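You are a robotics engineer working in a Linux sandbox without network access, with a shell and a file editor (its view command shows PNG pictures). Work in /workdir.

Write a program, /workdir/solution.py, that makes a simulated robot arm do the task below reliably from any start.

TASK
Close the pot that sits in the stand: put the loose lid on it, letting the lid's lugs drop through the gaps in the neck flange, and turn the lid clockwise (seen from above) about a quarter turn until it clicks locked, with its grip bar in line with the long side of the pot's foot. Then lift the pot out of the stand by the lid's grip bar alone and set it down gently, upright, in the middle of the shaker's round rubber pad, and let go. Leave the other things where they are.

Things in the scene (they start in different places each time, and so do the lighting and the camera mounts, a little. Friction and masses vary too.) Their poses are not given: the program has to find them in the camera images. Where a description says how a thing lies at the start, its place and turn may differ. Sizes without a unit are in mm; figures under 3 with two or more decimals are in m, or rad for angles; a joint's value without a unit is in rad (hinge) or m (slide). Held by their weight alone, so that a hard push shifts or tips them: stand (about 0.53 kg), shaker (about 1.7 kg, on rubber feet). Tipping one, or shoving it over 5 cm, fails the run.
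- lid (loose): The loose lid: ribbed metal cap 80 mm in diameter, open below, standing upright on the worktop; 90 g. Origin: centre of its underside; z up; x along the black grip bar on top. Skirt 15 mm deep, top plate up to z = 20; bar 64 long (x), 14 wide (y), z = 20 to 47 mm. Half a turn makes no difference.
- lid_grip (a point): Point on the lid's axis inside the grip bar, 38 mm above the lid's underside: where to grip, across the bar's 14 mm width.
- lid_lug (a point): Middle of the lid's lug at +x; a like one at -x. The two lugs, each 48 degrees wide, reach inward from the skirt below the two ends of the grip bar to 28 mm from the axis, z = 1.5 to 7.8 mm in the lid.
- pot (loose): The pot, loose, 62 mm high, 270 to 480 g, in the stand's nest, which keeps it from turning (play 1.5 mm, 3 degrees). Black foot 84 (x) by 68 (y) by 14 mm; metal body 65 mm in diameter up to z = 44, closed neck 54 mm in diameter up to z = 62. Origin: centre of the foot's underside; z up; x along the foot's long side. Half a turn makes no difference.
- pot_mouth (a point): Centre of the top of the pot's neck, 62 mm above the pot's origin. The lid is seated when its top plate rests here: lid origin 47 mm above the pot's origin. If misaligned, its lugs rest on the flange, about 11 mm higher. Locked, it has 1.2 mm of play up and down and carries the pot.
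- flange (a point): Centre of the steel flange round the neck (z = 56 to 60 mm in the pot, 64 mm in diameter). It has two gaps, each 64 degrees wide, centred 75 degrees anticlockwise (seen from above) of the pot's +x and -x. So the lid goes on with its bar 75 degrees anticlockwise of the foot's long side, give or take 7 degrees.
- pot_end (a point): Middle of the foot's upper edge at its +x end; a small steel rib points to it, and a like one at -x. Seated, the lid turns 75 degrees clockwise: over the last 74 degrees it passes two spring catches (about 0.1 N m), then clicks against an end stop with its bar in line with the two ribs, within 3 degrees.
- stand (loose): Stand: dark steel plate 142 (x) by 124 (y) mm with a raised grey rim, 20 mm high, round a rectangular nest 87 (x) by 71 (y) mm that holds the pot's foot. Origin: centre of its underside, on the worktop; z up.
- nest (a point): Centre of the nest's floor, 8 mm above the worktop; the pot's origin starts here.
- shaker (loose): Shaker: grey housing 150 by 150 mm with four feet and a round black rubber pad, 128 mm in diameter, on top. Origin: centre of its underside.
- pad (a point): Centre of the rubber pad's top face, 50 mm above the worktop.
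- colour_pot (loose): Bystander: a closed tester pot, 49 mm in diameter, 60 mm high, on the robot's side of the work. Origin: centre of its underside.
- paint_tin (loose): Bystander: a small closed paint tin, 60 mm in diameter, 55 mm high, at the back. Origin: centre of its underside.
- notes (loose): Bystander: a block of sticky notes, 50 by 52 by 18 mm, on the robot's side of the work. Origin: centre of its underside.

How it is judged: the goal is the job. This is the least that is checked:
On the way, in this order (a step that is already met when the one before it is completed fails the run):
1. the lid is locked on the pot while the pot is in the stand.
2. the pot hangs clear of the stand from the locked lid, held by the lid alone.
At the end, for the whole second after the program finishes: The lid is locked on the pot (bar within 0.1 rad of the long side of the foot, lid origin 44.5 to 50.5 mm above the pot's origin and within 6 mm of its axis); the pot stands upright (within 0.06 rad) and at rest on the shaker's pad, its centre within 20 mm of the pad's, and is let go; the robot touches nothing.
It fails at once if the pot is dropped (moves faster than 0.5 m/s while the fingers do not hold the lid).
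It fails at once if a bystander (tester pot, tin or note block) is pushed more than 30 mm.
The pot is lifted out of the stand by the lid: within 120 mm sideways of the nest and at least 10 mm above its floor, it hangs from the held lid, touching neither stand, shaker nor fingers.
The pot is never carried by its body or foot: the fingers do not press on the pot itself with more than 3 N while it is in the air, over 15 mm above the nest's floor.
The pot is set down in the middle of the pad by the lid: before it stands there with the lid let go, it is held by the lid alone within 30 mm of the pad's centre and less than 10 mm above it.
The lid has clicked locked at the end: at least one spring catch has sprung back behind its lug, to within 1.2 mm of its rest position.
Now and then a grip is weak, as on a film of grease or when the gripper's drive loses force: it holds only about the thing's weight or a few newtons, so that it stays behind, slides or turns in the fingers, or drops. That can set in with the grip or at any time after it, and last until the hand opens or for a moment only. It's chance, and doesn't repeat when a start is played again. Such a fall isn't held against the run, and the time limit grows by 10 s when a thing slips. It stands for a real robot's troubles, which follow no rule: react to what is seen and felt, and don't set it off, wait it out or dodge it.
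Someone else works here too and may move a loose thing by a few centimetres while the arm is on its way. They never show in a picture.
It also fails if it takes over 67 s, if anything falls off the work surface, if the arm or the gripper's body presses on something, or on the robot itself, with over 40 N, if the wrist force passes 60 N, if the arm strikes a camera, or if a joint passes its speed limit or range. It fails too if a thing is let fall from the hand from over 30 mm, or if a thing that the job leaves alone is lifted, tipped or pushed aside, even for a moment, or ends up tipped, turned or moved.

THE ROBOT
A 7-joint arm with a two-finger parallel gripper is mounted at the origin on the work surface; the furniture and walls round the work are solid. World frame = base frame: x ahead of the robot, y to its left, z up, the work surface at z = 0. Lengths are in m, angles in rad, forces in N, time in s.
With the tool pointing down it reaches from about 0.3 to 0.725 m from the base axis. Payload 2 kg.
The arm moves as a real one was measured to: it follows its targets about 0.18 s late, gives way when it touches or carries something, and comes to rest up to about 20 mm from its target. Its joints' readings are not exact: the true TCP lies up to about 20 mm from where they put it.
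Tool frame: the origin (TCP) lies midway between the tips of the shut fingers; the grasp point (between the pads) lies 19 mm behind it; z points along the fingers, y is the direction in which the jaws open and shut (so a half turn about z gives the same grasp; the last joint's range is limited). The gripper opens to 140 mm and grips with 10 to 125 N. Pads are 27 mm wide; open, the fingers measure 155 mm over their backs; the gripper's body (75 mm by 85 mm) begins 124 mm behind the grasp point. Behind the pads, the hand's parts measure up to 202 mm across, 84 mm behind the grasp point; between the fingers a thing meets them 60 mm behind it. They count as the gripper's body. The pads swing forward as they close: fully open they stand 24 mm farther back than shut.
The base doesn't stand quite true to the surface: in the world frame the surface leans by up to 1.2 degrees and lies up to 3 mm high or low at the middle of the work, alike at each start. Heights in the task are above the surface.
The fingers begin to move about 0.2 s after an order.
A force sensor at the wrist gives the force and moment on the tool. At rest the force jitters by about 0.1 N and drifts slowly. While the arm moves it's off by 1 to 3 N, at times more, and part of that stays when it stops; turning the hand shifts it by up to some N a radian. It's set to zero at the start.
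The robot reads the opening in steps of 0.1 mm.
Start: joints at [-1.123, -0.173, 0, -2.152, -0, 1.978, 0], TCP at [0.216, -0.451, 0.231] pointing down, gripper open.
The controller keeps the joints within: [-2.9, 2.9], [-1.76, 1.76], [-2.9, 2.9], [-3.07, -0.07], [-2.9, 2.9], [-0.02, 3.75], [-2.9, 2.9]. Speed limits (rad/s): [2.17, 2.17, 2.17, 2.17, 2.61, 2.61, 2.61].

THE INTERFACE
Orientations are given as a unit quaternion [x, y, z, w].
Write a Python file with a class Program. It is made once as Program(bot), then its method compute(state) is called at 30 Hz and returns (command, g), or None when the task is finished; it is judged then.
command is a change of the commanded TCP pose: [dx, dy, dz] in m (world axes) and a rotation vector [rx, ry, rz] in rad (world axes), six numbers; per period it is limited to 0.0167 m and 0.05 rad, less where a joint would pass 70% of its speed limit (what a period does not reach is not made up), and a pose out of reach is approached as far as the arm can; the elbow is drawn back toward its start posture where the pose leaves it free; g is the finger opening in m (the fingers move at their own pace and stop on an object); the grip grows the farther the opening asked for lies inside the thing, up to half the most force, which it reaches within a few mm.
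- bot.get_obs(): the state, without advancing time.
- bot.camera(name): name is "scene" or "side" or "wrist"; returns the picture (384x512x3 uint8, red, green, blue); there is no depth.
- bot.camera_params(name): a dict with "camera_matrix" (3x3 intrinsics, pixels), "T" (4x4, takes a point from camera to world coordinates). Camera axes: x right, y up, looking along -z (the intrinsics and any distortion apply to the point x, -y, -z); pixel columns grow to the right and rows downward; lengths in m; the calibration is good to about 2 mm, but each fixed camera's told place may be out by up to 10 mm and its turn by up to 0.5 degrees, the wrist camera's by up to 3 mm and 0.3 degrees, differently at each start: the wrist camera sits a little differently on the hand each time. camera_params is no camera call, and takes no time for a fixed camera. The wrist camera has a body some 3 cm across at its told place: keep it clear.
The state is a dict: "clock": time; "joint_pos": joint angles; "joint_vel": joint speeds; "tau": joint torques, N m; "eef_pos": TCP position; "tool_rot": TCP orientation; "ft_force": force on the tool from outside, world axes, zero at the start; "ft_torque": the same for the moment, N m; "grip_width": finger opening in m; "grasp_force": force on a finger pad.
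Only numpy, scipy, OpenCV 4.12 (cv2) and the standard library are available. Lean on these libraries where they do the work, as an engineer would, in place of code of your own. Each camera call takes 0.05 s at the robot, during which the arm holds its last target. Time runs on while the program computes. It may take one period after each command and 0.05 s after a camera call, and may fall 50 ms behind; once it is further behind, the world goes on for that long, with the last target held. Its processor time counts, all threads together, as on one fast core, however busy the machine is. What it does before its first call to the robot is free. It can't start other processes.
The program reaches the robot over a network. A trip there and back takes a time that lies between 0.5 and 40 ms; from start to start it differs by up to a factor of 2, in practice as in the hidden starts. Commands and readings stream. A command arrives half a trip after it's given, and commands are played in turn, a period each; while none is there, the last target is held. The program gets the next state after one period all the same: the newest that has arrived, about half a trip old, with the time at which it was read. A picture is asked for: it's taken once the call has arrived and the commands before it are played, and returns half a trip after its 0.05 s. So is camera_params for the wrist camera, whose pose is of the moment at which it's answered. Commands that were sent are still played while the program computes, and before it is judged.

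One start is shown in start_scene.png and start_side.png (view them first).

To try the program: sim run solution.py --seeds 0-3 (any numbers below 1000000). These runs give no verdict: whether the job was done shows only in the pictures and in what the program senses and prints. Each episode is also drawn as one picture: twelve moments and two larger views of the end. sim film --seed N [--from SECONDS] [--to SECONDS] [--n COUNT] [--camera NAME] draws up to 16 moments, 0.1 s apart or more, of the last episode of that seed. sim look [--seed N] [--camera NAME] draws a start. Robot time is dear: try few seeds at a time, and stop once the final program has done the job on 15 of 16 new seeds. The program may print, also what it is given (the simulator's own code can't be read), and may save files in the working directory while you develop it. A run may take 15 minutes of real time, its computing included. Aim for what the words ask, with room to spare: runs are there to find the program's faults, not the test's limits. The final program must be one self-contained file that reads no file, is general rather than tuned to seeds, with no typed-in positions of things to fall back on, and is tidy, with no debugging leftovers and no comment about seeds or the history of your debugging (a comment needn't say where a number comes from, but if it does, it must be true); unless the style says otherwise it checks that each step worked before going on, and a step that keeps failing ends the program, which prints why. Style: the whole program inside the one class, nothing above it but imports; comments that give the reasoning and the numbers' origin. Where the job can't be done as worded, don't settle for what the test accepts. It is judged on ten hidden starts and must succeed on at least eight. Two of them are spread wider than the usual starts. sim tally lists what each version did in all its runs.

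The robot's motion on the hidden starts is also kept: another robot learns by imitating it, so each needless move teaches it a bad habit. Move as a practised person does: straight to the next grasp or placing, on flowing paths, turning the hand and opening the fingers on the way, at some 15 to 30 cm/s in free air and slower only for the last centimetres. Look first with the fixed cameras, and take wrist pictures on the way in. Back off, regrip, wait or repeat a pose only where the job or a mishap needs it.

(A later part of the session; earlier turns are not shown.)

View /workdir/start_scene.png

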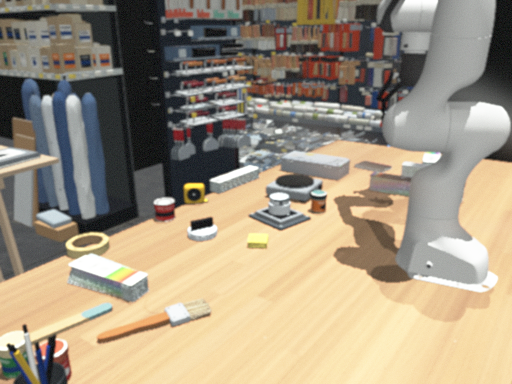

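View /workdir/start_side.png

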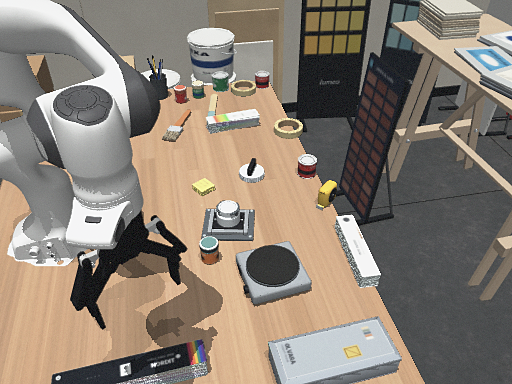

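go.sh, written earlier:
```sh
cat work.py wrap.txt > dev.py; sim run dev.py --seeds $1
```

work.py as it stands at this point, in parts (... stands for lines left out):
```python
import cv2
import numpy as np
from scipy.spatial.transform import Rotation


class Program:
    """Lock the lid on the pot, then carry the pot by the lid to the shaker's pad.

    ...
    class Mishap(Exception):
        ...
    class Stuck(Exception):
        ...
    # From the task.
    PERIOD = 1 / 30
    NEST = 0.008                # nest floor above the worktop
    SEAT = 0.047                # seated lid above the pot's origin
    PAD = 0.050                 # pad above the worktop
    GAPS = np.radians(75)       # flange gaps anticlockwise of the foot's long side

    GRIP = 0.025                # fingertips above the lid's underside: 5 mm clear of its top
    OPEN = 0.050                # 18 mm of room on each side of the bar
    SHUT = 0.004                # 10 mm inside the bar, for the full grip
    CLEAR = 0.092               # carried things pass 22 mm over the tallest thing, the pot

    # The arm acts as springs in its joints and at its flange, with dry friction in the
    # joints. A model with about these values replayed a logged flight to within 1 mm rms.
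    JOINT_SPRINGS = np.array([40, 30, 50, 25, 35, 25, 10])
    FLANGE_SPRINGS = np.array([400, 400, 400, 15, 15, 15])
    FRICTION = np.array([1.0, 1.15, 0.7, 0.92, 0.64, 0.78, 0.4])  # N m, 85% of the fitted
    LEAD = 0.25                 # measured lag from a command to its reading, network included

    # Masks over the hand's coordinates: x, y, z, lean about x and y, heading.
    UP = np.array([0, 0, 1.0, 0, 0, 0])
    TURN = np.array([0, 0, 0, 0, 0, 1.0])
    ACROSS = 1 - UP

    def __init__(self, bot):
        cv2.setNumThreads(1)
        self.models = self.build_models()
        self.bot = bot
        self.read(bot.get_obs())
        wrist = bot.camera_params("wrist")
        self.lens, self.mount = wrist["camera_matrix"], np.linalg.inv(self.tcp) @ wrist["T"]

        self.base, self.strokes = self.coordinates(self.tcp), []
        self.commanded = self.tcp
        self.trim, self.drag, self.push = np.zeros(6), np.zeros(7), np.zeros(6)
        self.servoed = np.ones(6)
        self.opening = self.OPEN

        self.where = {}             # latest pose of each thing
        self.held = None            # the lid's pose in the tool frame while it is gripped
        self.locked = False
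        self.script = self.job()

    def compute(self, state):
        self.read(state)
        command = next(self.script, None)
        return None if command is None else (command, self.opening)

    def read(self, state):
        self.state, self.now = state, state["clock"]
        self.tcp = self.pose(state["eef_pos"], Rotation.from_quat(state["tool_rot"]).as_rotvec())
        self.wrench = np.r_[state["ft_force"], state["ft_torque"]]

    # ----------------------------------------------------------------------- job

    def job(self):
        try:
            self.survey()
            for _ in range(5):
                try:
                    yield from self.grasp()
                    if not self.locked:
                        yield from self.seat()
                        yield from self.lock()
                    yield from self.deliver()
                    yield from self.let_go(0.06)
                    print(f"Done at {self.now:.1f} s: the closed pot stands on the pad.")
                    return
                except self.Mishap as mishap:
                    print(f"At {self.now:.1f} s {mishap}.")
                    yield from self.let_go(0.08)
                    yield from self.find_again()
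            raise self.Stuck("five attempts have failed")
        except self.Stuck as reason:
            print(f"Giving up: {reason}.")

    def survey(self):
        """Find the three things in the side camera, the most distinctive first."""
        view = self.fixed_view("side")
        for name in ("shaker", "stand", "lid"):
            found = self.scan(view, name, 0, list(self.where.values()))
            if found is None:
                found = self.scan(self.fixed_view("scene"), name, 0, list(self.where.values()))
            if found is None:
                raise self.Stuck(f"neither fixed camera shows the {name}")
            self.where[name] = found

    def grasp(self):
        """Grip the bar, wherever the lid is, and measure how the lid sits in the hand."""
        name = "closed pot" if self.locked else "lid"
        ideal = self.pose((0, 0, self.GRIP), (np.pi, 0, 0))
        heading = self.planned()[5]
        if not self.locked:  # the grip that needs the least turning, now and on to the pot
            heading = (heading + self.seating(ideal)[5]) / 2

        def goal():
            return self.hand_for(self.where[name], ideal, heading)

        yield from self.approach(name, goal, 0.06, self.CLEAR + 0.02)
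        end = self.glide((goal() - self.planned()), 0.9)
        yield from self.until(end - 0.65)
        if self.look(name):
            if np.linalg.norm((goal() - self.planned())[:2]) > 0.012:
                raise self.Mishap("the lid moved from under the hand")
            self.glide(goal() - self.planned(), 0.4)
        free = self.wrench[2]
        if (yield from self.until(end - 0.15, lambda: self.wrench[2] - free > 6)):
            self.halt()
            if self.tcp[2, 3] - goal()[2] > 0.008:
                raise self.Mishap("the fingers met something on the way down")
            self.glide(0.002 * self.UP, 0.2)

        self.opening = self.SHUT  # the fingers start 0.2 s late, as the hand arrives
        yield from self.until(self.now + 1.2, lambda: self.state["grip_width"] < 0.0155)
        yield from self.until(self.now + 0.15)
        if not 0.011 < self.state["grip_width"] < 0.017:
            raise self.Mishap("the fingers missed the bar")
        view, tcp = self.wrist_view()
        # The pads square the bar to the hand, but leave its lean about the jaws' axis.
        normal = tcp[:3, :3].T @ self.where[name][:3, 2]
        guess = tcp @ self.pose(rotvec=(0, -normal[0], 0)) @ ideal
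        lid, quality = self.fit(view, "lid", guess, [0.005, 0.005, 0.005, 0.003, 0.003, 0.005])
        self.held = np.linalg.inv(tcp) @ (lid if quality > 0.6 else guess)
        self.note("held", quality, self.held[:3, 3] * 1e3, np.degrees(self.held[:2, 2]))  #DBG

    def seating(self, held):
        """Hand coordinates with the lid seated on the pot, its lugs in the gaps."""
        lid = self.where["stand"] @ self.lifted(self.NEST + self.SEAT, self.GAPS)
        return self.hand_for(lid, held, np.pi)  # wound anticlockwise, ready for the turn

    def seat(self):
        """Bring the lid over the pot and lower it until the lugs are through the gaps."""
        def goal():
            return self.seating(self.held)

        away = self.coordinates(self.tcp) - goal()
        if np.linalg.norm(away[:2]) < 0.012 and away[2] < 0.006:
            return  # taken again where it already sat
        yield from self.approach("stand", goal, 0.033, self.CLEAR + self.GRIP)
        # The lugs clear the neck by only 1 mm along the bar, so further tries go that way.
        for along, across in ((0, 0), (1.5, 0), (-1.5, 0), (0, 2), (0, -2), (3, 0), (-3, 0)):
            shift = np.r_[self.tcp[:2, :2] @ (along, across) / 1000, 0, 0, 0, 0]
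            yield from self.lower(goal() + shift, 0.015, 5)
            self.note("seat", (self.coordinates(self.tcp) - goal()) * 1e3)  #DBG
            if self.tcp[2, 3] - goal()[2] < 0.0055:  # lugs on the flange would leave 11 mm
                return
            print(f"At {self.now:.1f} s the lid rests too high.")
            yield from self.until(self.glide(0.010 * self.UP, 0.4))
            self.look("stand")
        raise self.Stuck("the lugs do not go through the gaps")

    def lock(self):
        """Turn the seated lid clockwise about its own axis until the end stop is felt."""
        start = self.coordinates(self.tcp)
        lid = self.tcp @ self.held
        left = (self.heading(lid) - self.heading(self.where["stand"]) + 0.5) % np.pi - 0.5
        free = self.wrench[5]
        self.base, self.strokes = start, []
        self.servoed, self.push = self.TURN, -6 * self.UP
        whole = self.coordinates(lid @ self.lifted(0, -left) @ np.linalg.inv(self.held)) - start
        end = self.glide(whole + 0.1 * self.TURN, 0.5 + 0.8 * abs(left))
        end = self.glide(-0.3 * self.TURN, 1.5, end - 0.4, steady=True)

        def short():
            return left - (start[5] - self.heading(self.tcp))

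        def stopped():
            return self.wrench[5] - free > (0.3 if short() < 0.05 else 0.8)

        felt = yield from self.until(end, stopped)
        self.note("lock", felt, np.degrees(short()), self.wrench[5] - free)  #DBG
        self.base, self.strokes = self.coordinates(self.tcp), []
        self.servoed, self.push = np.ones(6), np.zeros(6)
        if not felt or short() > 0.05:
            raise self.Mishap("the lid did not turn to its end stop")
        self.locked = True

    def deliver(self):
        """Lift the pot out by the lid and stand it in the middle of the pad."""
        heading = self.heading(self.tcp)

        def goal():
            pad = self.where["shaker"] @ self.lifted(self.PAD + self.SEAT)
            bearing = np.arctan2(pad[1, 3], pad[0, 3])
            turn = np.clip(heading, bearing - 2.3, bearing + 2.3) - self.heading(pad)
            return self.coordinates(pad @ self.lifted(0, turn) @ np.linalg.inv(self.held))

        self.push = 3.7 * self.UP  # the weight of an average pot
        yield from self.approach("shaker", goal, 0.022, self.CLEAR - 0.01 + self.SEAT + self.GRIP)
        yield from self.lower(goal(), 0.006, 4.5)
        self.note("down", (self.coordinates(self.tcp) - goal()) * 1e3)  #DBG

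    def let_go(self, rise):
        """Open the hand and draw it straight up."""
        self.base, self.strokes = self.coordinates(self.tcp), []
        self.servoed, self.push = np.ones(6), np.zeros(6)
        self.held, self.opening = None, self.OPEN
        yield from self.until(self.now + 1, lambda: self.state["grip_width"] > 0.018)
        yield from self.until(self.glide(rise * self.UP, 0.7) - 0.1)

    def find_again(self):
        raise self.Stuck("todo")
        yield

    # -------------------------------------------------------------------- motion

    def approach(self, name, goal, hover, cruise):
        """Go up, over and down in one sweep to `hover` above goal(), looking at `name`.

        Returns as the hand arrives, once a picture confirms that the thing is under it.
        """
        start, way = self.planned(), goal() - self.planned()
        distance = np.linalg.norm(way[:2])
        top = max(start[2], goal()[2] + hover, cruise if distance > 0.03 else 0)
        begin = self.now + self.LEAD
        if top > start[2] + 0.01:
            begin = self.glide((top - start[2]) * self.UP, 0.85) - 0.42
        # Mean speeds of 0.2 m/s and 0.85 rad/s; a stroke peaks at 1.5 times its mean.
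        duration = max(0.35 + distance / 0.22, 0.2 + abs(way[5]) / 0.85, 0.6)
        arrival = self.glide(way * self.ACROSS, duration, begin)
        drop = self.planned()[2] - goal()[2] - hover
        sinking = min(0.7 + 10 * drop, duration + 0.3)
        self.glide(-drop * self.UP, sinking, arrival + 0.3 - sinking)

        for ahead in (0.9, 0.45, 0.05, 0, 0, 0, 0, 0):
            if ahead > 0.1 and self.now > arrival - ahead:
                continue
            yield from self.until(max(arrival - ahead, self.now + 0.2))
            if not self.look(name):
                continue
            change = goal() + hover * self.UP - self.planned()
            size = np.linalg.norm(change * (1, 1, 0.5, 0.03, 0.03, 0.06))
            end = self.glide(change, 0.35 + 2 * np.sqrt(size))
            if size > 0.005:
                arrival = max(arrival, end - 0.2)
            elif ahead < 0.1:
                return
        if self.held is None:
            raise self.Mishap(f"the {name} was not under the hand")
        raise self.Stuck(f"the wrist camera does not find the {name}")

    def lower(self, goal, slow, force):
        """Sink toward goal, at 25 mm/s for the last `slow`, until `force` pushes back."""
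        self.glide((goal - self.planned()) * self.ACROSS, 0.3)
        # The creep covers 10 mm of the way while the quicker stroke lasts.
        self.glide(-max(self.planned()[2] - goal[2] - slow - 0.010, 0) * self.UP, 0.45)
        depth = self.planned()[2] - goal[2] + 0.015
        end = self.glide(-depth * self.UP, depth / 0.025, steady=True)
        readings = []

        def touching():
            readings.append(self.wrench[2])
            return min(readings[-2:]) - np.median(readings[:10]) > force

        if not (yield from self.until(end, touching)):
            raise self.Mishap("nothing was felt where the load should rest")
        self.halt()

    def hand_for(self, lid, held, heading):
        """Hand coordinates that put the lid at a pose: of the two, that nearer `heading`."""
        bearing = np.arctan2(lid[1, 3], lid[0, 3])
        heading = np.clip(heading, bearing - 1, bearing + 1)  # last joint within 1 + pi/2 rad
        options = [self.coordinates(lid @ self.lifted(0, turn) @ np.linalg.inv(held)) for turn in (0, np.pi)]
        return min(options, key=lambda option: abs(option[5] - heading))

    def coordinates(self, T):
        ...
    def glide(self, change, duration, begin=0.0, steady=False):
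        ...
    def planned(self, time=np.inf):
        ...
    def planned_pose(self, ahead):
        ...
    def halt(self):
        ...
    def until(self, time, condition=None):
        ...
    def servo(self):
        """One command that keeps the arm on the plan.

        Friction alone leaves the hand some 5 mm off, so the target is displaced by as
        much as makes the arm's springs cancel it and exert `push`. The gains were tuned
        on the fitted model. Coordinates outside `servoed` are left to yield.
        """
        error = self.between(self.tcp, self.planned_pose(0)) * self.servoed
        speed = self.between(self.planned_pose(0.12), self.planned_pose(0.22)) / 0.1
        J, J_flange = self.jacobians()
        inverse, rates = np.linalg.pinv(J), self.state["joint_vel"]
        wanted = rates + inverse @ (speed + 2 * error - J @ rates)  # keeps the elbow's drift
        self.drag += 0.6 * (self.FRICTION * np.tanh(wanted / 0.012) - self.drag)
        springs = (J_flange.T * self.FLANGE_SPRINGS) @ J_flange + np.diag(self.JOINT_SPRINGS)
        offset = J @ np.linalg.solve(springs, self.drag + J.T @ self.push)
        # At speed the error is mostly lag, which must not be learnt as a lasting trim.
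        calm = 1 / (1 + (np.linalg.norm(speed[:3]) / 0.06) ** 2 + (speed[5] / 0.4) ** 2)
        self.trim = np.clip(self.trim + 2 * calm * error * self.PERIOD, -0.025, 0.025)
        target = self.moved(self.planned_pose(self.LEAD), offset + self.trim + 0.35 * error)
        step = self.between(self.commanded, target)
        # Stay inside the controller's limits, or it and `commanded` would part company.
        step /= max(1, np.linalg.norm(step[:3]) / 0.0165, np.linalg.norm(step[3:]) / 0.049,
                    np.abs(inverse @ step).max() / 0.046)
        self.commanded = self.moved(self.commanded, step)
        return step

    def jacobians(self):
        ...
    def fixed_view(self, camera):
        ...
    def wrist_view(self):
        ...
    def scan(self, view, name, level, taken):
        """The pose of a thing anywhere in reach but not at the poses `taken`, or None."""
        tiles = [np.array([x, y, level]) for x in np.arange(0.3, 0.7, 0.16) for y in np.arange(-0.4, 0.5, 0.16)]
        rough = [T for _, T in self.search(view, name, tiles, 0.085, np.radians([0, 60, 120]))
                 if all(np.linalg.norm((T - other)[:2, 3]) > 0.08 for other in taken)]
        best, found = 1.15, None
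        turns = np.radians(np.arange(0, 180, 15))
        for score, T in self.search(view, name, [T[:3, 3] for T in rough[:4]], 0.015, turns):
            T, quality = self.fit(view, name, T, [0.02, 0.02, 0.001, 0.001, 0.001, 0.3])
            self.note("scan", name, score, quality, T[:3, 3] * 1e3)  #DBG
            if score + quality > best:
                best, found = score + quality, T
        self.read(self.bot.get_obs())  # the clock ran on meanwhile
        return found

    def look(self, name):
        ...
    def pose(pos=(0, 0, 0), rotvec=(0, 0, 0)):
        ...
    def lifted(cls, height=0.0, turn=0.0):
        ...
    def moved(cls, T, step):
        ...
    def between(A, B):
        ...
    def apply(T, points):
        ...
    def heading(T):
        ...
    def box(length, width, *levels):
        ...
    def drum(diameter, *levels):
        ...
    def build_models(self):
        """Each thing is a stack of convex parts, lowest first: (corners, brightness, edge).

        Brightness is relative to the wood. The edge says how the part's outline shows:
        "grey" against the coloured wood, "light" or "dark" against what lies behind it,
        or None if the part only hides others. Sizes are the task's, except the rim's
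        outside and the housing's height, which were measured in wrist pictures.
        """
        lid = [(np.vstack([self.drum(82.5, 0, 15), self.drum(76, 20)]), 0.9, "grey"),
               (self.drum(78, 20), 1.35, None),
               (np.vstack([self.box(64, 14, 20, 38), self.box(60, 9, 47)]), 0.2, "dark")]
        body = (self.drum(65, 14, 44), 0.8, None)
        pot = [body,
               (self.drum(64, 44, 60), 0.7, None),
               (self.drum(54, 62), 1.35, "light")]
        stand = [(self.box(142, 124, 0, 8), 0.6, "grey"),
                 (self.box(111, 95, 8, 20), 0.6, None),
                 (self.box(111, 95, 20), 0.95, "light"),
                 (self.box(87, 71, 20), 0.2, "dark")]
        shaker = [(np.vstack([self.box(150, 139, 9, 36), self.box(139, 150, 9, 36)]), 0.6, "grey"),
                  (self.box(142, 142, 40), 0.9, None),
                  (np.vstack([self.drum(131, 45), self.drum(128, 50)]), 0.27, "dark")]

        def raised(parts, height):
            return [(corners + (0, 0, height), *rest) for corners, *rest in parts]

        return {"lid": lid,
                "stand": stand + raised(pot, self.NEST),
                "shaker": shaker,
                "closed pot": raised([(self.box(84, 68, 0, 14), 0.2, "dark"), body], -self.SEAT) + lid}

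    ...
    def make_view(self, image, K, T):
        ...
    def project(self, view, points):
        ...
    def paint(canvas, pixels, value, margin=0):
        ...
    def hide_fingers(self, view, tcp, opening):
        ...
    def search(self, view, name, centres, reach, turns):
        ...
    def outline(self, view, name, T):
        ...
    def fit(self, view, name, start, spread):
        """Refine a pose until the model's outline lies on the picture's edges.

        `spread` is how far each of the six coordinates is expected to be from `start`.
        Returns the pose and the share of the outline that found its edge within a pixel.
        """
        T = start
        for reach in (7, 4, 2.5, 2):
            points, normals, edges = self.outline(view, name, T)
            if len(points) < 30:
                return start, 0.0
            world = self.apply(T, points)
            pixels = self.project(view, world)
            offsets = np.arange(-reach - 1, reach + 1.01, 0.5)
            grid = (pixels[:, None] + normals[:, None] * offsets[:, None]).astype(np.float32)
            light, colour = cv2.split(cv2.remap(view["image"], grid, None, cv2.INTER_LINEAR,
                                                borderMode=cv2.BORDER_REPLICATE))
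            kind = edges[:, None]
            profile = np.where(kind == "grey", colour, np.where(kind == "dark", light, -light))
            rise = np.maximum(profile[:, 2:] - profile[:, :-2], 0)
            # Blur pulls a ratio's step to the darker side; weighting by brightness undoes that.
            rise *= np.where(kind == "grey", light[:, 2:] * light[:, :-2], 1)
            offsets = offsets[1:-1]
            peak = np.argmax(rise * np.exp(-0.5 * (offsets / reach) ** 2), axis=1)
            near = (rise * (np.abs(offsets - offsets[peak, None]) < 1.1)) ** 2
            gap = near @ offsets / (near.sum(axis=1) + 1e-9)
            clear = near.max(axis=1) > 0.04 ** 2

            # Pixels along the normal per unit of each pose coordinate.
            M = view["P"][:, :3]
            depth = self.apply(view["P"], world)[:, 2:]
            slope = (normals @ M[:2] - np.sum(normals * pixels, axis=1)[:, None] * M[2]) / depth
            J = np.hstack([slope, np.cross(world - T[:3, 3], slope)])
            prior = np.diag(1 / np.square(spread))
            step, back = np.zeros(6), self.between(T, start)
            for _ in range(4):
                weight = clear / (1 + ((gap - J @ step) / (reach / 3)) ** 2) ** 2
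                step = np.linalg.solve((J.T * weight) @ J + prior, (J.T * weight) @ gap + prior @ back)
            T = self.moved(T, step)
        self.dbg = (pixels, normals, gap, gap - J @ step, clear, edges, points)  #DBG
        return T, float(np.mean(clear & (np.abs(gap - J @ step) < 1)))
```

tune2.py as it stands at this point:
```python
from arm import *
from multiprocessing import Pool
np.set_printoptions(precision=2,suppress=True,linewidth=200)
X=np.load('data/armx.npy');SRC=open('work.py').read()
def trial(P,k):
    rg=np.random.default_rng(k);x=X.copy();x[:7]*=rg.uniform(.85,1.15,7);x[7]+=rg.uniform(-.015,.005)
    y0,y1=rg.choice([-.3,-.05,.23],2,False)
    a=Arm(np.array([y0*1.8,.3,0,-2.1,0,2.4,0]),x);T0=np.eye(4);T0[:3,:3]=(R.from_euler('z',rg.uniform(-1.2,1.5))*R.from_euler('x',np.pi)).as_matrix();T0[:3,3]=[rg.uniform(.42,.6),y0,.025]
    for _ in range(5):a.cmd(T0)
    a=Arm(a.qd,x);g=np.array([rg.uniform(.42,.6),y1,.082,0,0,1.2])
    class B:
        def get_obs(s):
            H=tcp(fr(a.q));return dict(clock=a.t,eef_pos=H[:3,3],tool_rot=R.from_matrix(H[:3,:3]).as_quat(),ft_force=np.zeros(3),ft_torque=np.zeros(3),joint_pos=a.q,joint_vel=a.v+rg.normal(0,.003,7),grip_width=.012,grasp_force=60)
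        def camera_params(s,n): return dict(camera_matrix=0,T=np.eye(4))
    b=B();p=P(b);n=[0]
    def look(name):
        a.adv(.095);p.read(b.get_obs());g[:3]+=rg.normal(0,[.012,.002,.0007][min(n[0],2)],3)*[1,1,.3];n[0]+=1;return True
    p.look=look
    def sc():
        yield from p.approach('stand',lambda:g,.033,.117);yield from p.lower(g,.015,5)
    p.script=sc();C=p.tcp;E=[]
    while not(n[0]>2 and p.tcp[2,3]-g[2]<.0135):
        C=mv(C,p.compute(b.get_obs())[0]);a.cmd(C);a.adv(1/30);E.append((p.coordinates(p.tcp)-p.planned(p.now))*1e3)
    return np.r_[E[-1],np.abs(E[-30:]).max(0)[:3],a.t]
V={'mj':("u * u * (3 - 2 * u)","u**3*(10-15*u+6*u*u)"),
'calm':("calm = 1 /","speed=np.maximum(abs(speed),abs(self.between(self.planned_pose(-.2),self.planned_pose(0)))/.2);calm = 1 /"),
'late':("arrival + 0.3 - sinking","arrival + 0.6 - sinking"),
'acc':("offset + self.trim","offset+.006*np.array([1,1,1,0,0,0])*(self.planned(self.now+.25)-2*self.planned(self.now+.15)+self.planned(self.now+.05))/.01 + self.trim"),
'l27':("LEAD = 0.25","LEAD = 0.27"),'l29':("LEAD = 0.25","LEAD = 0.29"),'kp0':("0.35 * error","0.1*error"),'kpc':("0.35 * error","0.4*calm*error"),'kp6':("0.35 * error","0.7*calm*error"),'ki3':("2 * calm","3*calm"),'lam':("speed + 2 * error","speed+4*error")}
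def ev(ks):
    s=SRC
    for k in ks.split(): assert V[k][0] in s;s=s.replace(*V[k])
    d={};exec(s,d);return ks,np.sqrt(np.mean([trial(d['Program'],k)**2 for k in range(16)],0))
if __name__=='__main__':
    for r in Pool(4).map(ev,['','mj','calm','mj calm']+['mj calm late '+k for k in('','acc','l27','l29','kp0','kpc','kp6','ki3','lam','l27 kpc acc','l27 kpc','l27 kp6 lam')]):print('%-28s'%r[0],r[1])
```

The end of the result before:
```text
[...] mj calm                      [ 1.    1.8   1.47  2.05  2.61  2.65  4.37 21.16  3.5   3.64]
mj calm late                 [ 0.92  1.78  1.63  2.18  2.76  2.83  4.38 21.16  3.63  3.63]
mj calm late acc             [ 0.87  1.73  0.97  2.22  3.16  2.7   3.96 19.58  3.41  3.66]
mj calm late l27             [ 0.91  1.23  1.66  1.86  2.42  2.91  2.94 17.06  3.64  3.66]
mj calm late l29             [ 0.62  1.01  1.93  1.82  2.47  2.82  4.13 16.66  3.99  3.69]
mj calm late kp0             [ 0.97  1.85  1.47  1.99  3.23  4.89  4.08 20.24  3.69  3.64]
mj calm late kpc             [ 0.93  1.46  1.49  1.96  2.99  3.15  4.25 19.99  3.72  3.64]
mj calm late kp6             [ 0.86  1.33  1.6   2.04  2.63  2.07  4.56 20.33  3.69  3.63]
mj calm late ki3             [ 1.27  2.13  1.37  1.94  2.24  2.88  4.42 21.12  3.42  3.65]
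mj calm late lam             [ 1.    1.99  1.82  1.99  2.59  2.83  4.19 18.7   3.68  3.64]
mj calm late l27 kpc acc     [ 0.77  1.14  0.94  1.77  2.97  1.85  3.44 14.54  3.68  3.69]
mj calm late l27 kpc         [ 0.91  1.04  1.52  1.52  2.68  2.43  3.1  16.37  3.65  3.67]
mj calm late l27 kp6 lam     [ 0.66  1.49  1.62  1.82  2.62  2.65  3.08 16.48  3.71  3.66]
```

```bash
cd /workdir; cat > ed.py <<'E'
s=open('work.py').read()
def rep(a,b):
    global s
    assert s.count(a)==1,(s.count(a),a)
    s=s.replace(a,b)
def fn(name,new):
    global s
    import re
    i=s.index(f'    def {name}(');m=re.search(r'\n    (def |@|# ---)',s[i+5:]);j=i+5+m.start()+1 if m else len(s)
    s=s[:i]+new.strip('\n')+'\n'+('\n' if m else '')+s[j:]
def save(): open('work.py','w').write(s)
E
python3 - <<'E'
from ed import *
rep("GRIP = 0.025                # fingertips above the lid's underside: 5 mm clear","GRIP = 0.028                # fingertips above the lid's underside: 8 mm clear")
rep("SHUT = 0.004                # 10 mm inside the bar, for the full grip","EMPTY = 0.008               # the squeezed bar reads 11 mm; less than this is no bar")
rep("self.opening = self.SHUT  #","self.opening = 0.0  #")
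rep("LEAD = 0.25 ","LEAD = 0.27 ")
rep("import cv2\n","from collections import deque\n\nimport cv2\n")
rep("        self.locked = False\n","        self.locked = False\n        self.loads = deque(maxlen=30)   # the last second's vertical forces\n        self.unloaded = 0.0         # their mean with the hand empty\n")
rep("        command = next(","        self.loads.append(self.wrench[2])\n        command = next(")
fn('job','''
    def job(self):
        try:
            self.survey()
            for _ in range(5):
                try:
                    if self.held is None:
                        yield from self.grasp()
                    if not self.locked:
                        yield from self.seat()
                        yield from self.lock()
                    yield from self.deliver()
                    print(f"Done at {self.now:.1f} s: the closed pot stands on the pad.")
                    return
                except self.Mishap as mishap:
                    print(f"At {self.now:.1f} s {mishap}.")
                    if self.held is None:
                        yield from self.let_go(0.07)
                        self.find_lid_again()
            raise self.Stuck("five attempts have failed")
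        except self.Stuck as reason:
            print(f"Giving up: {reason}.")
''')
fn('grasp','''
    def grasp(self):
        """Grip the bar, wherever the lid is, and measure how the lid sits in the hand."""
        ideal = self.pose((0, 0, self.GRIP), (np.pi, 0, 0))
        heading = self.planned()[5]
        if not self.locked:  # the grip that needs the least turning, now and on to the pot
            heading = (heading + self.seating(ideal)[5]) / 2
        heading = self.hand_for(self.where["lid"], ideal, heading, 1)[5]

        def goal():
            return self.hand_for(self.where["lid"], ideal, heading)

        yield from self.approach("lid", goal, 0.055, self.CLEAR + 0.02)
        self.unloaded = np.mean(self.loads)
        end = self.glide(goal() - self.planned(), 0.9)
        yield from self.until(end - 0.7)
        if self.look("lid"):
            if np.linalg.norm((goal() - self.planned())[:2]) > 0.012:
                self.halt()
                raise self.Mishap("the lid moved from under the hand")
            self.glide(goal() - self.planned(), 0.4)
        if (yield from self.until(end - 0.15, lambda: self.wrench[2] - self.unloaded > 6)):
            self.halt()
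            if self.tcp[2, 3] - goal()[2] > 0.008:
                raise self.Mishap("the fingers met something on the way down")
            self.glide(0.002 * self.UP, 0.2)

        self.opening = 0.0  # the fingers start 0.2 s late, as the hand arrives
        firm = yield from self.until(self.now + 1, lambda: self.state["grasp_force"] > 40)  # of 62 N
        if not (firm and self.EMPTY < self.state["grip_width"] < 0.017):
            raise self.Mishap("the fingers got no firm hold of the bar")
        # The pads square the bar to the hand, but leave its lean about the jaws' axis.
        normal = self.tcp[:3, :3].T @ self.where["lid"][:3, 2]
        self.held = self.pose(rotvec=(0, -normal[0], 0)) @ ideal
        self.measure_hold(*self.wrist_view(), 0)
''')
fn('seating','''
    def seating(self, held, heading=None):
        """Hand coordinates with the lid seated on the pot, its lugs in the gaps."""
        lid = self.where["stand"] @ self.lifted(self.NEST + self.SEAT, self.GAPS)
        if heading is None:  # wound anticlockwise, ready for the turn
            return self.hand_for(lid, held, np.pi, 0.8)
        return self.hand_for(lid, held, heading)

    def lid_on_pot(self):
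        """Whether the held lid is seated, and how far it has yet to turn to be in line."""
        lid = np.linalg.inv(self.where["stand"] @ self.lifted(self.NEST + self.SEAT)) @ self.tcp @ self.held
        seated = np.linalg.norm(lid[:2, 3]) < 0.012 and lid[2, 3] < 0.0055  # on the flange: 11 mm
        return seated, (self.heading(lid) + 0.5) % np.pi - 0.5
''')
fn('seat','''
    def seat(self):
        """Bring the lid over the pot and lower it until the lugs are through the gaps."""
        heading = self.seating(self.held)[5]

        def goal():
            return self.seating(self.held, heading)

        # After a mishap the lid may have been gripped where it already sits.
        if np.linalg.norm(self.tcp[:3, 3] - goal()[:3]) < 0.03 and self.look("stand") and self.lid_on_pot()[0]:
            return
        yield from self.approach("stand", goal, 0.033, self.CLEAR + self.GRIP)
        # The lugs clear the neck by only 1 mm along the bar, so further tries go that way first.
        for along, across in ((0, 0), (2, 0), (-2, 0), (0, 3), (0, -3), (4, 0), (-4, 0)):
            shift = np.r_[self.tcp[:2, :2] @ (along, across) / 1000, 0, 0, 0, 0]
            yield from self.lower(goal() + shift, 0.015)
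            self.note("seat", (self.coordinates(self.tcp) - goal()) * 1e3)  #DBG
            if self.lid_on_pot()[0] or (self.look("stand") and self.lid_on_pot()[0]):
                return
            print(f"At {self.now:.1f} s the lid rests too high.")
            yield from self.until(self.glide(0.012 * self.UP, 0.4))
            self.look("stand")
            yield from self.until(self.glide((goal() - self.planned()) * self.ACROSS, 0.5) - 0.4)
        raise self.Stuck("the lugs do not go through the gaps")
''')
fn('lock','''
    def lock(self):
        """Turn the seated lid clockwise about its own axis until the end stop is felt.

        The catches' torque fades over the last degrees, and the stand was seen to slip
        at 0.2 N m. So the stop is a small rise of the torque once the bar is about in
        line, and it is met slowly enough to halt within the nest's 3 degrees of play.
        """
        self.base, self.strokes = self.coordinates(self.tcp), []
        # The neck guides the lid. Pressing keeps the lugs under the flange and the stand in place.
        self.servoed, self.push = self.TURN, -9 * self.UP
        quick = max(self.lid_on_pot()[1] - 0.12, 0)
        turned = self.tcp @ self.held @ self.lifted(0, -quick) @ np.linalg.inv(self.held)
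        slowing = self.glide(self.coordinates(turned) - self.base, 0.4 + 0.8 * quick)
        end = self.glide(-0.4 * self.TURN, 2.5, slowing - 0.3, steady=True)

        def jammed():
            return self.twist() - free > 0.7

        def stopped():
            left = self.lid_on_pot()[1]
            twists.append(self.twist())
            rise = np.mean(twists[-2:]) - np.percentile(twists, 15)
            return (left < 0.02 and rise > 0.07) or left < -0.09 or jammed()

        free, twists = self.twist(), []
        if not (yield from self.until(slowing - 0.25, jammed)):
            self.look("stand")  # the catches may have dragged it round
            yield from self.until(end, stopped)
        self.note("lock", np.degrees(self.lid_on_pot()[1]), (np.array(twists) - free) * 100)  #DBG
        self.base, self.strokes = self.coordinates(self.tcp), []
        self.servoed, self.push = np.ones(6), np.zeros(6)
        yield self.servo()  # stop turning before the picture holds the last target
        self.look("stand")
        seated, left = self.lid_on_pot()
        self.note("locked", seated, np.degrees(left))  #DBG
        if not seated or left > 0.035:
            self.where["lid"], self.held = self.tcp @ self.held, None
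            raise self.Mishap("the lid did not turn to its end stop")
        self.locked = True

    def twist(self):
        """Torque about the hand's axis, which runs through the sensor; anticlockwise from above."""
        return -self.wrench[3:] @ self.tcp[:3, 2]
''')
rep('''        yield from self.lower(goal(), 0.006, 4.5)
        self.note("down", (self.coordinates(self.tcp) - goal()) * 1e3)  #DBG
''','''        self.note("weight", self.unloaded - np.mean(self.loads))  #DBG
        if self.unloaded - np.mean(self.loads) < 1.8:  # the lid weighs 0.9 N, with the pot over 3.5 N
            self.locked, self.push = False, np.zeros(6)
            raise self.Mishap("the lid came away without the pot")
        yield from self.lower(goal(), 0.006)
        self.note("down", (self.coordinates(self.tcp) - goal()) * 1e3)  #DBG
        self.where["lid"], self.held = self.tcp @ self.held, None
        yield from self.let_go(0.06)
        if not self.look("lid"):
            self.find_lid_again()
        lid = np.linalg.inv(self.where["shaker"] @ self.lifted(self.PAD + self.SEAT)) @ self.where["lid"]
        self.note("final", lid[:3, 3] * 1e3)  #DBG
        if np.linalg.norm(lid[:2, 3]) > 0.015 or abs(lid[2, 3]) > 0.02:
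            raise self.Mishap("the pot is not standing in the middle of the pad")
''')
fn('let_go','''
    def let_go(self, height):
        """Open the hand and draw it straight up until it is `height` above its grip."""
        self.base, self.strokes = self.planned(self.now + self.LEAD), []
        self.servoed, self.push = np.ones(6), np.zeros(6)
        self.opening = self.OPEN
        # The fingers open within 0.3 s of the order, before this stroke has got going.
        rise = max(self.where["lid"][2, 3] + self.GRIP + height - self.base[2], 0)
        yield from self.until(self.glide(rise * self.UP, 0.65, self.now + 0.38))

    def find_lid_again(self):
        """Find a lid that was lost: it may lie, or lean, on the worktop, stand, pot or shaker."""
        last = self.where["lid"][:2, 3]
        levels = np.array([0, 0.025, 0.055]) + self.locked * self.SEAT
        view, _ = self.wrist_view()
        matches = self.search(view, "lid", [np.r_[last, level] for level in levels], 0.12, self.ANY_TURN)
        fits = [self.fit(view, "lid", T, [0.03, 0.03, 0.03, lean, lean, 0.3]) + (lean,)
                for _, T in matches for lean in (0.01, 0.1)]
        self.note("again", [(round(f[1], 2), f[0][:3, 3] * 1e3, np.degrees(f[0][:2, 2])) for f in fits])  #DBG
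        # A leaning pose has to fit clearly better than a level one.
        found, quality, _ = max(fits, key=lambda fit: fit[1] - fit[2], default=(None, 0, 0))
        if quality < self.GOOD_FIT:
            found = self.scan(self.fixed_view("side"), "lid", levels[0], [])
        if found is None:
            raise self.Stuck("the lid is nowhere to be seen with its bar up")
        self.where["lid"] = found
        self.read(self.bot.get_obs())  # the clock ran on meanwhile
''')
fn('find_again','')
import ed; ed.s=ed.s.replace('\n\n\n\n    # ---','\n\n    # ---')
rep("    # The arm acts as springs","    GOOD_FIT = 0.65             # right fits were seen to match over 0.7 of an outline\n    ANY_TURN = np.radians(np.arange(0, 180, 15))\n\n    # The arm acts as springs")
rep("        turns = np.radians(np.arange(0, 180, 15))\n","")
rep("0.015, turns)","0.015, self.ANY_TURN)")
rep("0.35 + distance / 0.22","0.35 + distance / 0.2")
rep("""duration + 0.3)
        self.glide(-drop * self.UP, sinking, arrival + 0.3 - sinking)""","""duration + 0.6)
        self.glide(-drop * self.UP, sinking, arrival + 0.6 - sinking)""")
rep("0.7 + 10 * drop","0.9 + 12 * drop")
rep("(0.9, 0.45, 0.05, 0, 0, 0, 0, 0)","(0.75, 0.38, 0.05, 0, 0, 0, 0, 0)")
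rep("if not self.look(name):\n                continue","if not self.look(name, widely=ahead == 0):\n                continue")
rep("def lower(self, goal, slow, force):","def lower(self, goal, slow):")
rep("until `force` pushes back","until the load rests on something")
rep("""            return min(readings[-2:]) - np.median(readings[:10]) > force
""","""            # More than the 3 N that motion adds to the reading, and more still if it comes early.
            force = 5 if self.tcp[2, 3] - goal[2] < 0.005 else 8
            return min(readings[-2:]) - np.median(readings[:10]) > force
""")
rep('raise self.Mishap("nothing was felt','raise self.Stuck("nothing was felt')
rep('''    def hand_for(self, lid, held, heading):
        """Hand coordinates that put the lid at a pose: of the two, that nearer `heading`."""''','''    def hand_for(self, lid, held, heading, limit=np.pi):
        """Hand coordinates that put the lid at a pose: of the two, that nearer `heading`.

        The last joint stays within `limit` and a quarter turn of its middle.
        """''')
rep("bearing - 1, bearing + 1)  # last joint within 1 + pi/2 rad","bearing - limit, bearing + limit)")
rep('''< 0.009:
''','''< self.EMPTY:
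                # It left the fingers after sliding the 20 mm for which they overlap the bar.
                self.where["lid"], self.held = self.lifted(-0.02) @ self.tcp @ self.held, None
''')
rep('''        calm = 1 / (1 + (np.linalg.norm(speed[:3]) / 0.06) ** 2 + (speed[5] / 0.4) ** 2)
''','''        pace = np.maximum(np.abs(speed), np.abs(self.planned(self.now) - self.planned(self.now - 0.2)) / 0.2)
        error /= 1 + (np.linalg.norm(pace[:3]) / 0.06) ** 2 + (pace[5] / 0.4) ** 2
''')
rep("2 * calm * error","2 * error");rep("0.35 * error","0.45 * error")
fn('look','''
    def measure_hold(self, view, tcp, noise):
        """Update the lid's pose in the hand if it shows a change beyond `noise`."""
        lid, quality = self.fit(view, "lid", tcp @ self.held, [0.005, 0.005, 0.005, 0.003, 0.003, 0.005])
        held = np.linalg.inv(tcp) @ lid
        self.note("   held", quality, held[:3, 3] * 1e3, np.degrees(held[:2, 2]))  #DBG
        change = (held - self.held)[:3, 3] * (1, 1, 0.4)  # depth, which comes from size, is less sure
        if quality > self.GOOD_FIT and np.linalg.norm(change) > noise:
            self.held = held

    def look(self, name, widely=False):
        """Update a thing's pose from a wrist picture; it may have been moved a few cm."""
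        view, tcp = self.wrist_view()
        if self.held is not None:
            self.measure_hold(view, tcp, 0.002)
            for corners, _, _ in self.models["closed pot" if self.locked else "lid"]:
                self.paint(view["hidden"], self.project(view, self.apply(tcp @ self.held, corners)), 1, 3)
        known = self.where[name]
        spread = [0.02, 0.02, 0.01, 0.012, 0.012, 0.3]
        fits = [self.fit(view, name, known, spread)]
        if fits[0][1] < 0.85:
            reach, turns = (0.15, self.ANY_TURN) if widely else (0.08, np.radians([-30, -15, 0, 15, 30]))
            for _, T in self.search(view, name, [known[:3, 3]], reach, self.heading(known) + turns):
                start = known @ self.lifted(0, self.heading(T) - self.heading(known))
                start[:3, 3] = T[:3, 3]
                fits.append(self.fit(view, name, start, spread))
        T, quality = max(fits, key=lambda fit: fit[1])
        self.note("look", name, [round(f[1], 2) for f in fits], T[:3, 3] * 1e3, np.degrees(T[:2, 2]), np.degrees(self.heading(T)))  #DBG
        self.shown(view, name, T)  #DBG
        if quality > self.GOOD_FIT:
            self.where[name] = T
        return quality > self.GOOD_FIT
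''')
rep('self.drum(76, 20)]), 0.9, "grey")','self.drum(76, 20)]), 0.9, "pale")')
rep('''            kind = edges[:, None]
''','''            on_wood = colour[:, -1:] > 0.5
            kind = np.where(edges[:, None] == "pale", np.where(on_wood, "grey", "light"), edges[:, None])
''')
rep("len(points) < 30","len(points) < 40")
save()
E
sh go.sh 0-2
```

```text
seed 0: ran (25.09 s, 0.47 s of it while the program computed)
  peaks (forces smoothed over 0.04 s; joint_speed as a share of its limit): {'wrist_N': 11.87, 'joint_speed': 0.48}
  printed:
    tag 6033
    0.03 scan shaker 0.94 0.72 [ 529.1 -279.6   -0.1]
    0.03 scan shaker 0.94 0.72 [ 529.1 -279.6   -0.1]
    0.03 scan shaker 0.91 0.72 [ 529.2 -279.3   -0.1]
    0.03 scan shaker 0.81 0.5 [ 243.4 -484.4    0. ]
    0.20 scan stand 0.93 0.98 [561.9 261.6  -0.2]
    0.20 scan stand 0.92 0.98 [561.9 261.6  -0.2]
    0.20 scan stand 0.83 0.31 [ 523.4 -484.2    0. ]
    0.20 scan stand 0.83 0.33 [ 523.2 -484.2    0. ]
    0.38 scan lid 0.95 0.98 [560. -56.  -0.]
    0.38 scan lid 0.79 0.14 [197.1 133.1  -0.1]
    0.38 scan lid 0.77 0.38 [ 487.8 -470.9   -0. ]
    0.38 scan lid 0.76 0.14 [ 674.9 -455.9   -0. ]
    3.12 look lid [0.18, 1.0] [575.  -75.1   1.1] [-0.5  0.1] 90.11
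    3.58 look lid [0.99] [573.4 -75.9   2.9] [-1.   0.1] 89.94
    3.90 look lid [0.99] [572.7 -74.6   3.2] [-1.2  0.1] 89.76
    4.50 look lid [0.98] [572.7 -73.6   2.9] [-1.3  0.2] 89.82
    5.46    held 0.95 [-2.3  0.4 25.6] [0.2 0. ]
    At 6.1 s the lid slipped out of the fingers.
    7.26 again [(0.97, array([573. , -80. ,   3.5]), array([-0.6,  0.1])), (0.98, array([573.3, -80. ,   3.6]), array([-1.1,  0.4])), (0.97, array([573.1, -80. ,   3.5]), array([-0.7,  0.1])), (0.98, array([573.3, -80. ,   3.7]), array([-1.1,  0.4])), (0.98, array([573. , -79.9,   3.7]), array([-0.7,  0.1])), (0.98, array([573.3, -80. ,   3.8]), array([-1.1,  0.4]))]
    7.62 look lid [0.97] [573.4 -80.2   3. ] [-1.1  0.1] 90.36
    7.91 look lid [0.98] [573.5 -80.    3.1] [-1.1  0.1] 90.21
    8.28 look lid [0.99] [572.8 -79.2   2.9] [-1.2  0.1] 90.28
    8.87 look lid [0.97] [572.9 -78.4   4.2] [-1.2  0.1] 90.38
    9.83    held 0.94 [-0.7  0.5 26.8] [-0.1  0. ]
    13.03    held 0.8 [-0.7  0.7 27.8] [-0.1  0. ]
    13.03 look stand [0.31, 0.98] [585.6 256.6   4. ] [-0.6  0.3] 157.28
    13.48    held 0.79 [-0.8  0.5 26.8] [-0.1  0. ]
    13.48 look stand [0.97] [585.7 256.9   3.4] [-1.5 -0.2] 157.03
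    13.81    held 0.76 [-0.8  0.6 27.4] [-0.1  0. ]
    13.81 look stand [0.97] [585.4 257.2   2.9] [-1.9  0.1] 157.04
    15.18 seat [ 0.5  1.4  0.2  0.6 -3.   1.5]
    16.67    held 0.87 [-0.9  0.7 27.4] [-0.1  0. ]
    16.67 look stand [0.93] [583.9 256.2   2.8] [-1.2  0.6] 157.33
    17.43 lock -1.77 [ 5.9  5.2  4.8  5.9  7.3  6.3  5.8  5.6  6.6  6.6  6.8  7.3  6.9  7.3  6.6  7.5  7.4  6.8  9.6 10.9 11.5 12.5 13.  12.8]
    17.57    held 0.89 [-0.8  0.7 27.7] [-0.1  0. ]
    17.57 look stand [0.94] [583.5 255.7   2.5] [-0.9  0.8] 157.15
    17.57 locked True -2.75
    20.66    held 0.94 [-1.2  0.5 26.5] [-0.1  0. ]
    20.66 look shaker [0.13, 0.93] [ 540.5 -298.2    9.8] [ 0.  -0.1] 95.92
    21.12    held 0.86 [-1.   0.5 27. ] [-0.1  0. ]
    21.12 look shaker [0.96] [ 539.4 -297.9    9.8] [-0.2 -0.1] 95.9
    21.44    held 0.94 [-1.1  0.4 26.3] [-0.1  0. ]
    21.44 look shaker [0.95] [ 538.9 -298.7    7.6] [-0.2  0.5] 95.97
    21.44 weight 4.88
    22.48 down [ 0.4 -0.3 -0.   1.9 -0.2  2.1]
    23.60 look lid [0.97] [ 537.6 -299.4  102.7] [0.2 1. ] -24.66
    23.60 final [-1.5  1.1 -1.9]
    Done at 23.6 s: the closed pot stands on the pad.
seed 1: ran (20.51 s, 0.41 s of it while the program computed)
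  peaks (forces smoothed over 0.04 s; joint_speed as a share of its limit): {'wrist_N': 9.97, 'joint_speed': 0.56}
  printed:
    tag 3316
    0.03 scan shaker 0.94 0.76 [443.1 240.5  -0.1]
    0.03 scan shaker 0.73 0.34 [ 205.1 -495.7   -0. ]
    0.03 scan shaker 0.72 0.2 [244.7 513.9   0. ]
    0.03 scan shaker 0.68 0.27 [220.9 -73.2   0. ]
    0.22 scan stand 0.92 0.98 [ 428.4 -257.4   -0.5]
    0.22 scan stand 0.84 0.35 [ 529.9 -493.4    0. ]
    0.22 scan stand 0.84 0.35 [ 530.  -493.3    0. ]
    0.22 scan stand 0.68 0.36 [ 219.9 -463.5   -0. ]
    0.38 scan lid 0.94 1.0 [617.   47.2  -0.1]
    0.38 scan lid 0.77 0.37 [ 496.3 -480.    -0. ]
    0.38 scan lid 0.76 0.19 [ 686.2 -461.6   -0. ]
    0.38 scan lid 0.75 0.33 [246.2 517.5   0.1]
    3.68 look lid [0.36, 1.0] [629.1  37.8   0. ] [0.1 0.2] 156.56
    4.08 look lid [0.99] [628.3  38.1   1.7] [0.1 0.7] 158.14
    4.40 look lid [0.98] [627.3  38.6   1.9] [-0.1  0.7] 157.71
    5.00 look lid [0.97] [626.9  39.7   1.6] [-0.5  0.5] 157.85
    5.97    held 0.95 [-2.3  3.5 26.2] [0.2 0. ]
    8.66    held 0.74 [-0.8  3.2 23.1] [0.2 0. ]
    8.66 look stand [0.97] [ 434.9 -263.2    3.8] [-1.7  1.8] 19.92
    9.02    held 0.64 [-1.9  3.3 26.2] [0.2 0. ]
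    9.02 look stand [0.98] [ 434.2 -263.1    3.4] [-1.4  2.1] 19.83
    9.34    held 0.82 [-1.6  3.6 27.3] [0.2 0. ]
    9.34 look stand [0.98] [ 434.  -261.9    3.4] [-0.9  2.2] 20.04
    10.84 seat [-0.5  0.3 -0.6  0.5 -0.1  3.3]
    12.34    held 0.85 [-1.8  3.4 26.5] [0.2 0. ]
    12.34 look stand [0.97] [ 434.  -264.7    3.5] [-0.7  2.2] 19.9
    12.88 lock 0.43 [ 4.8  4.8  4.8  4.8  7.3  6.1  4.7  5.2  4.9  5.   5.8  4.   6.4  9.9 11.4 11.8 12.3]
    13.01    held 0.85 [-1.9  3.4 26.5] [0.2 0. ]
    13.01 look stand [0.97] [ 433.5 -265.2    3.6] [-0.7  2.1] 19.91
    13.01 locked True -0.66
    15.93    held 0.88 [-2.3  3.3 25.8] [0.2 0. ]
    15.93 look shaker [0.25, 0.99] [458.3 252.4  -5.9] [0.2 0.8] 87.42
    16.36    held 0.77 [-2.2  3.4 25.6] [0.2 0. ]
    16.36 look shaker [0.93] [458.3 251.3  -3.1] [-0.1  1.1] 87.18
    16.72    held 0.84 [-2.3  3.4 25.9] [0.2 0. ]
    16.72 look shaker [0.96] [458.1 251.2  -1.2] [-0.5  1.4] 86.67
    16.72 weight 5.23
    17.88 down [ 0.9  0.2 -0.3 -0.3 -3.6  1.5]
    19.02 look lid [0.94] [459.3 252.4  94.6] [-0.7  1.2] 19.19
    19.02 final [-1.1 -2.1 -1.2]
    Done at 19.0 s: the closed pot stands on the pad.
seed 2: ran (22.19 s, 0.39 s of it while the program computed)
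  peaks (forces smoothed over 0.04 s; joint_speed as a share of its limit): {'wrist_N': 13.16, 'joint_speed': 0.52}; upsets: ['lid was moved 19 mm at 4.6 s']
  printed:
    tag 9573
    0.03 scan shaker 0.94 0.82 [ 568.4 -228.3   -0.3]
    0.03 scan shaker 0.94 0.82 [ 568.4 -228.3   -0.3]
    0.03 scan shaker 0.82 0.53 [ 256.3 -478.5    0. ]
    0.03 scan shaker 0.74 0.41 [516.5  98.7   0. ]
    0.22 scan stand 0.94 0.91 [519.   94.6  -0.1]
    0.22 scan stand 0.94 0.91 [519.   94.6  -0.1]
    0.22 scan stand 0.82 0.39 [ 537.3 -472.3    0.1]
    0.22 scan stand 0.82 0.37 [ 537.3 -472.1    0.1]
    0.37 scan lid 0.95 1.0 [619.2 343.1  -0. ]
    0.37 scan lid 0.95 1.0 [619.2 343.1  -0. ]
    0.37 scan lid 0.78 0.27 [ 501.9 -467.9   -0. ]
    0.37 scan lid 0.77 0.19 [ 692.9 -450.6    0. ]
    4.93 look lid [0.05, 0.99] [646.  303.4  -0.8] [-0.9  0.1] 88.67
    5.53 look lid [0.99] [643.9 302.7   0.1] [-1.7  0.1] 88.28
    5.85 look lid [0.99] [642.5 304.2   0.8] [-2.  0.] 88.43
    6.45 look lid [0.98] [642.1 304.5   0.1] [-2.2 -0. ] 88.4
    7.42    held 0.94 [-2.   0.7 26.4] [0.1 0. ]
    10.74    held 0.7 [ 0.1  0.4 24.1] [0.1 0. ]
    10.74 look stand [0.19, 0.97] [526.4  74.7   1. ] [-1.8  1.2] 160.58
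    11.17    held 0.52 [-1.9  0.5 25.8] [0.1 0.1]
    11.17 look stand [0.99] [526.2  74.9   1.1] [-1.8  1.5] 160.43
    11.49    held 0.69 [-1.9  1.  31.4] [0.1 0. ]
    11.49 look stand [0.99] [526.2  75.2   1. ] [-1.5  1.3] 160.43
    13.22 seat [ 1.4  0.9 -5.5  2.  -5.7  0.9]
    14.72    held 0.72 [-0.9  0.7 27.9] [0.1 0.1]
    14.72 look stand [0.98] [526.2  74.2   1.4] [-1.1  1.2] 160.26
    15.46 lock -1.38 [ 7.8  5.7  6.   5.3  8.8  7.4  6.3  6.4  6.5  6.3  6.6  5.6  6.   6.2  5.6  6.3  5.9  6.1  6.2  8.2 10.8 13.8 15.5]
    15.59    held 0.82 [-1.7  0.8 29. ] [0.1 0.1]
    15.59 look stand [0.96] [526.   73.8   1.4] [-1.1  1.2] 160.51
    15.59 locked True -2.67
    17.55    held 0.87 [-2.1  0.4 26.2] [0.1 0.1]
    17.55 look shaker [0.23, 0.79] [ 568.  -263.2    4.2] [-0.8  0.4] 166.2
    18.07    held 0.79 [-2.2  0.4 25.3] [0.1 0.1]
    18.07 look shaker [0.89] [ 566.5 -260.1    7.5] [-0.9 -0.2] 166.18
    18.40    held 0.84 [-2.1  0.4 25.7] [0.1 0.1]
    18.40 look shaker [0.92] [ 566.3 -260.2    6.9] [-1.2 -0.3] 166.3
    18.40 weight 3.6
    19.57 down [ 1.5 -0.6 -0.5 -0.2 -5.3 -0.5]
    20.70 look lid [0.9] [ 565.4 -262.8  100.9] [-1.1  0.5] -21.92
    20.70 final [-1.5  1.7 -3. ]
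    Done at 20.7 s: the closed pot stands on the pad.
seed 0 drawn, picture: /workdir/pics/film_7_0.png
seed 1 drawn, picture: /workdir/pics/film_7_1.png
seed 2 drawn, picture: /workdir/pics/film_7_2.png
3 run
```

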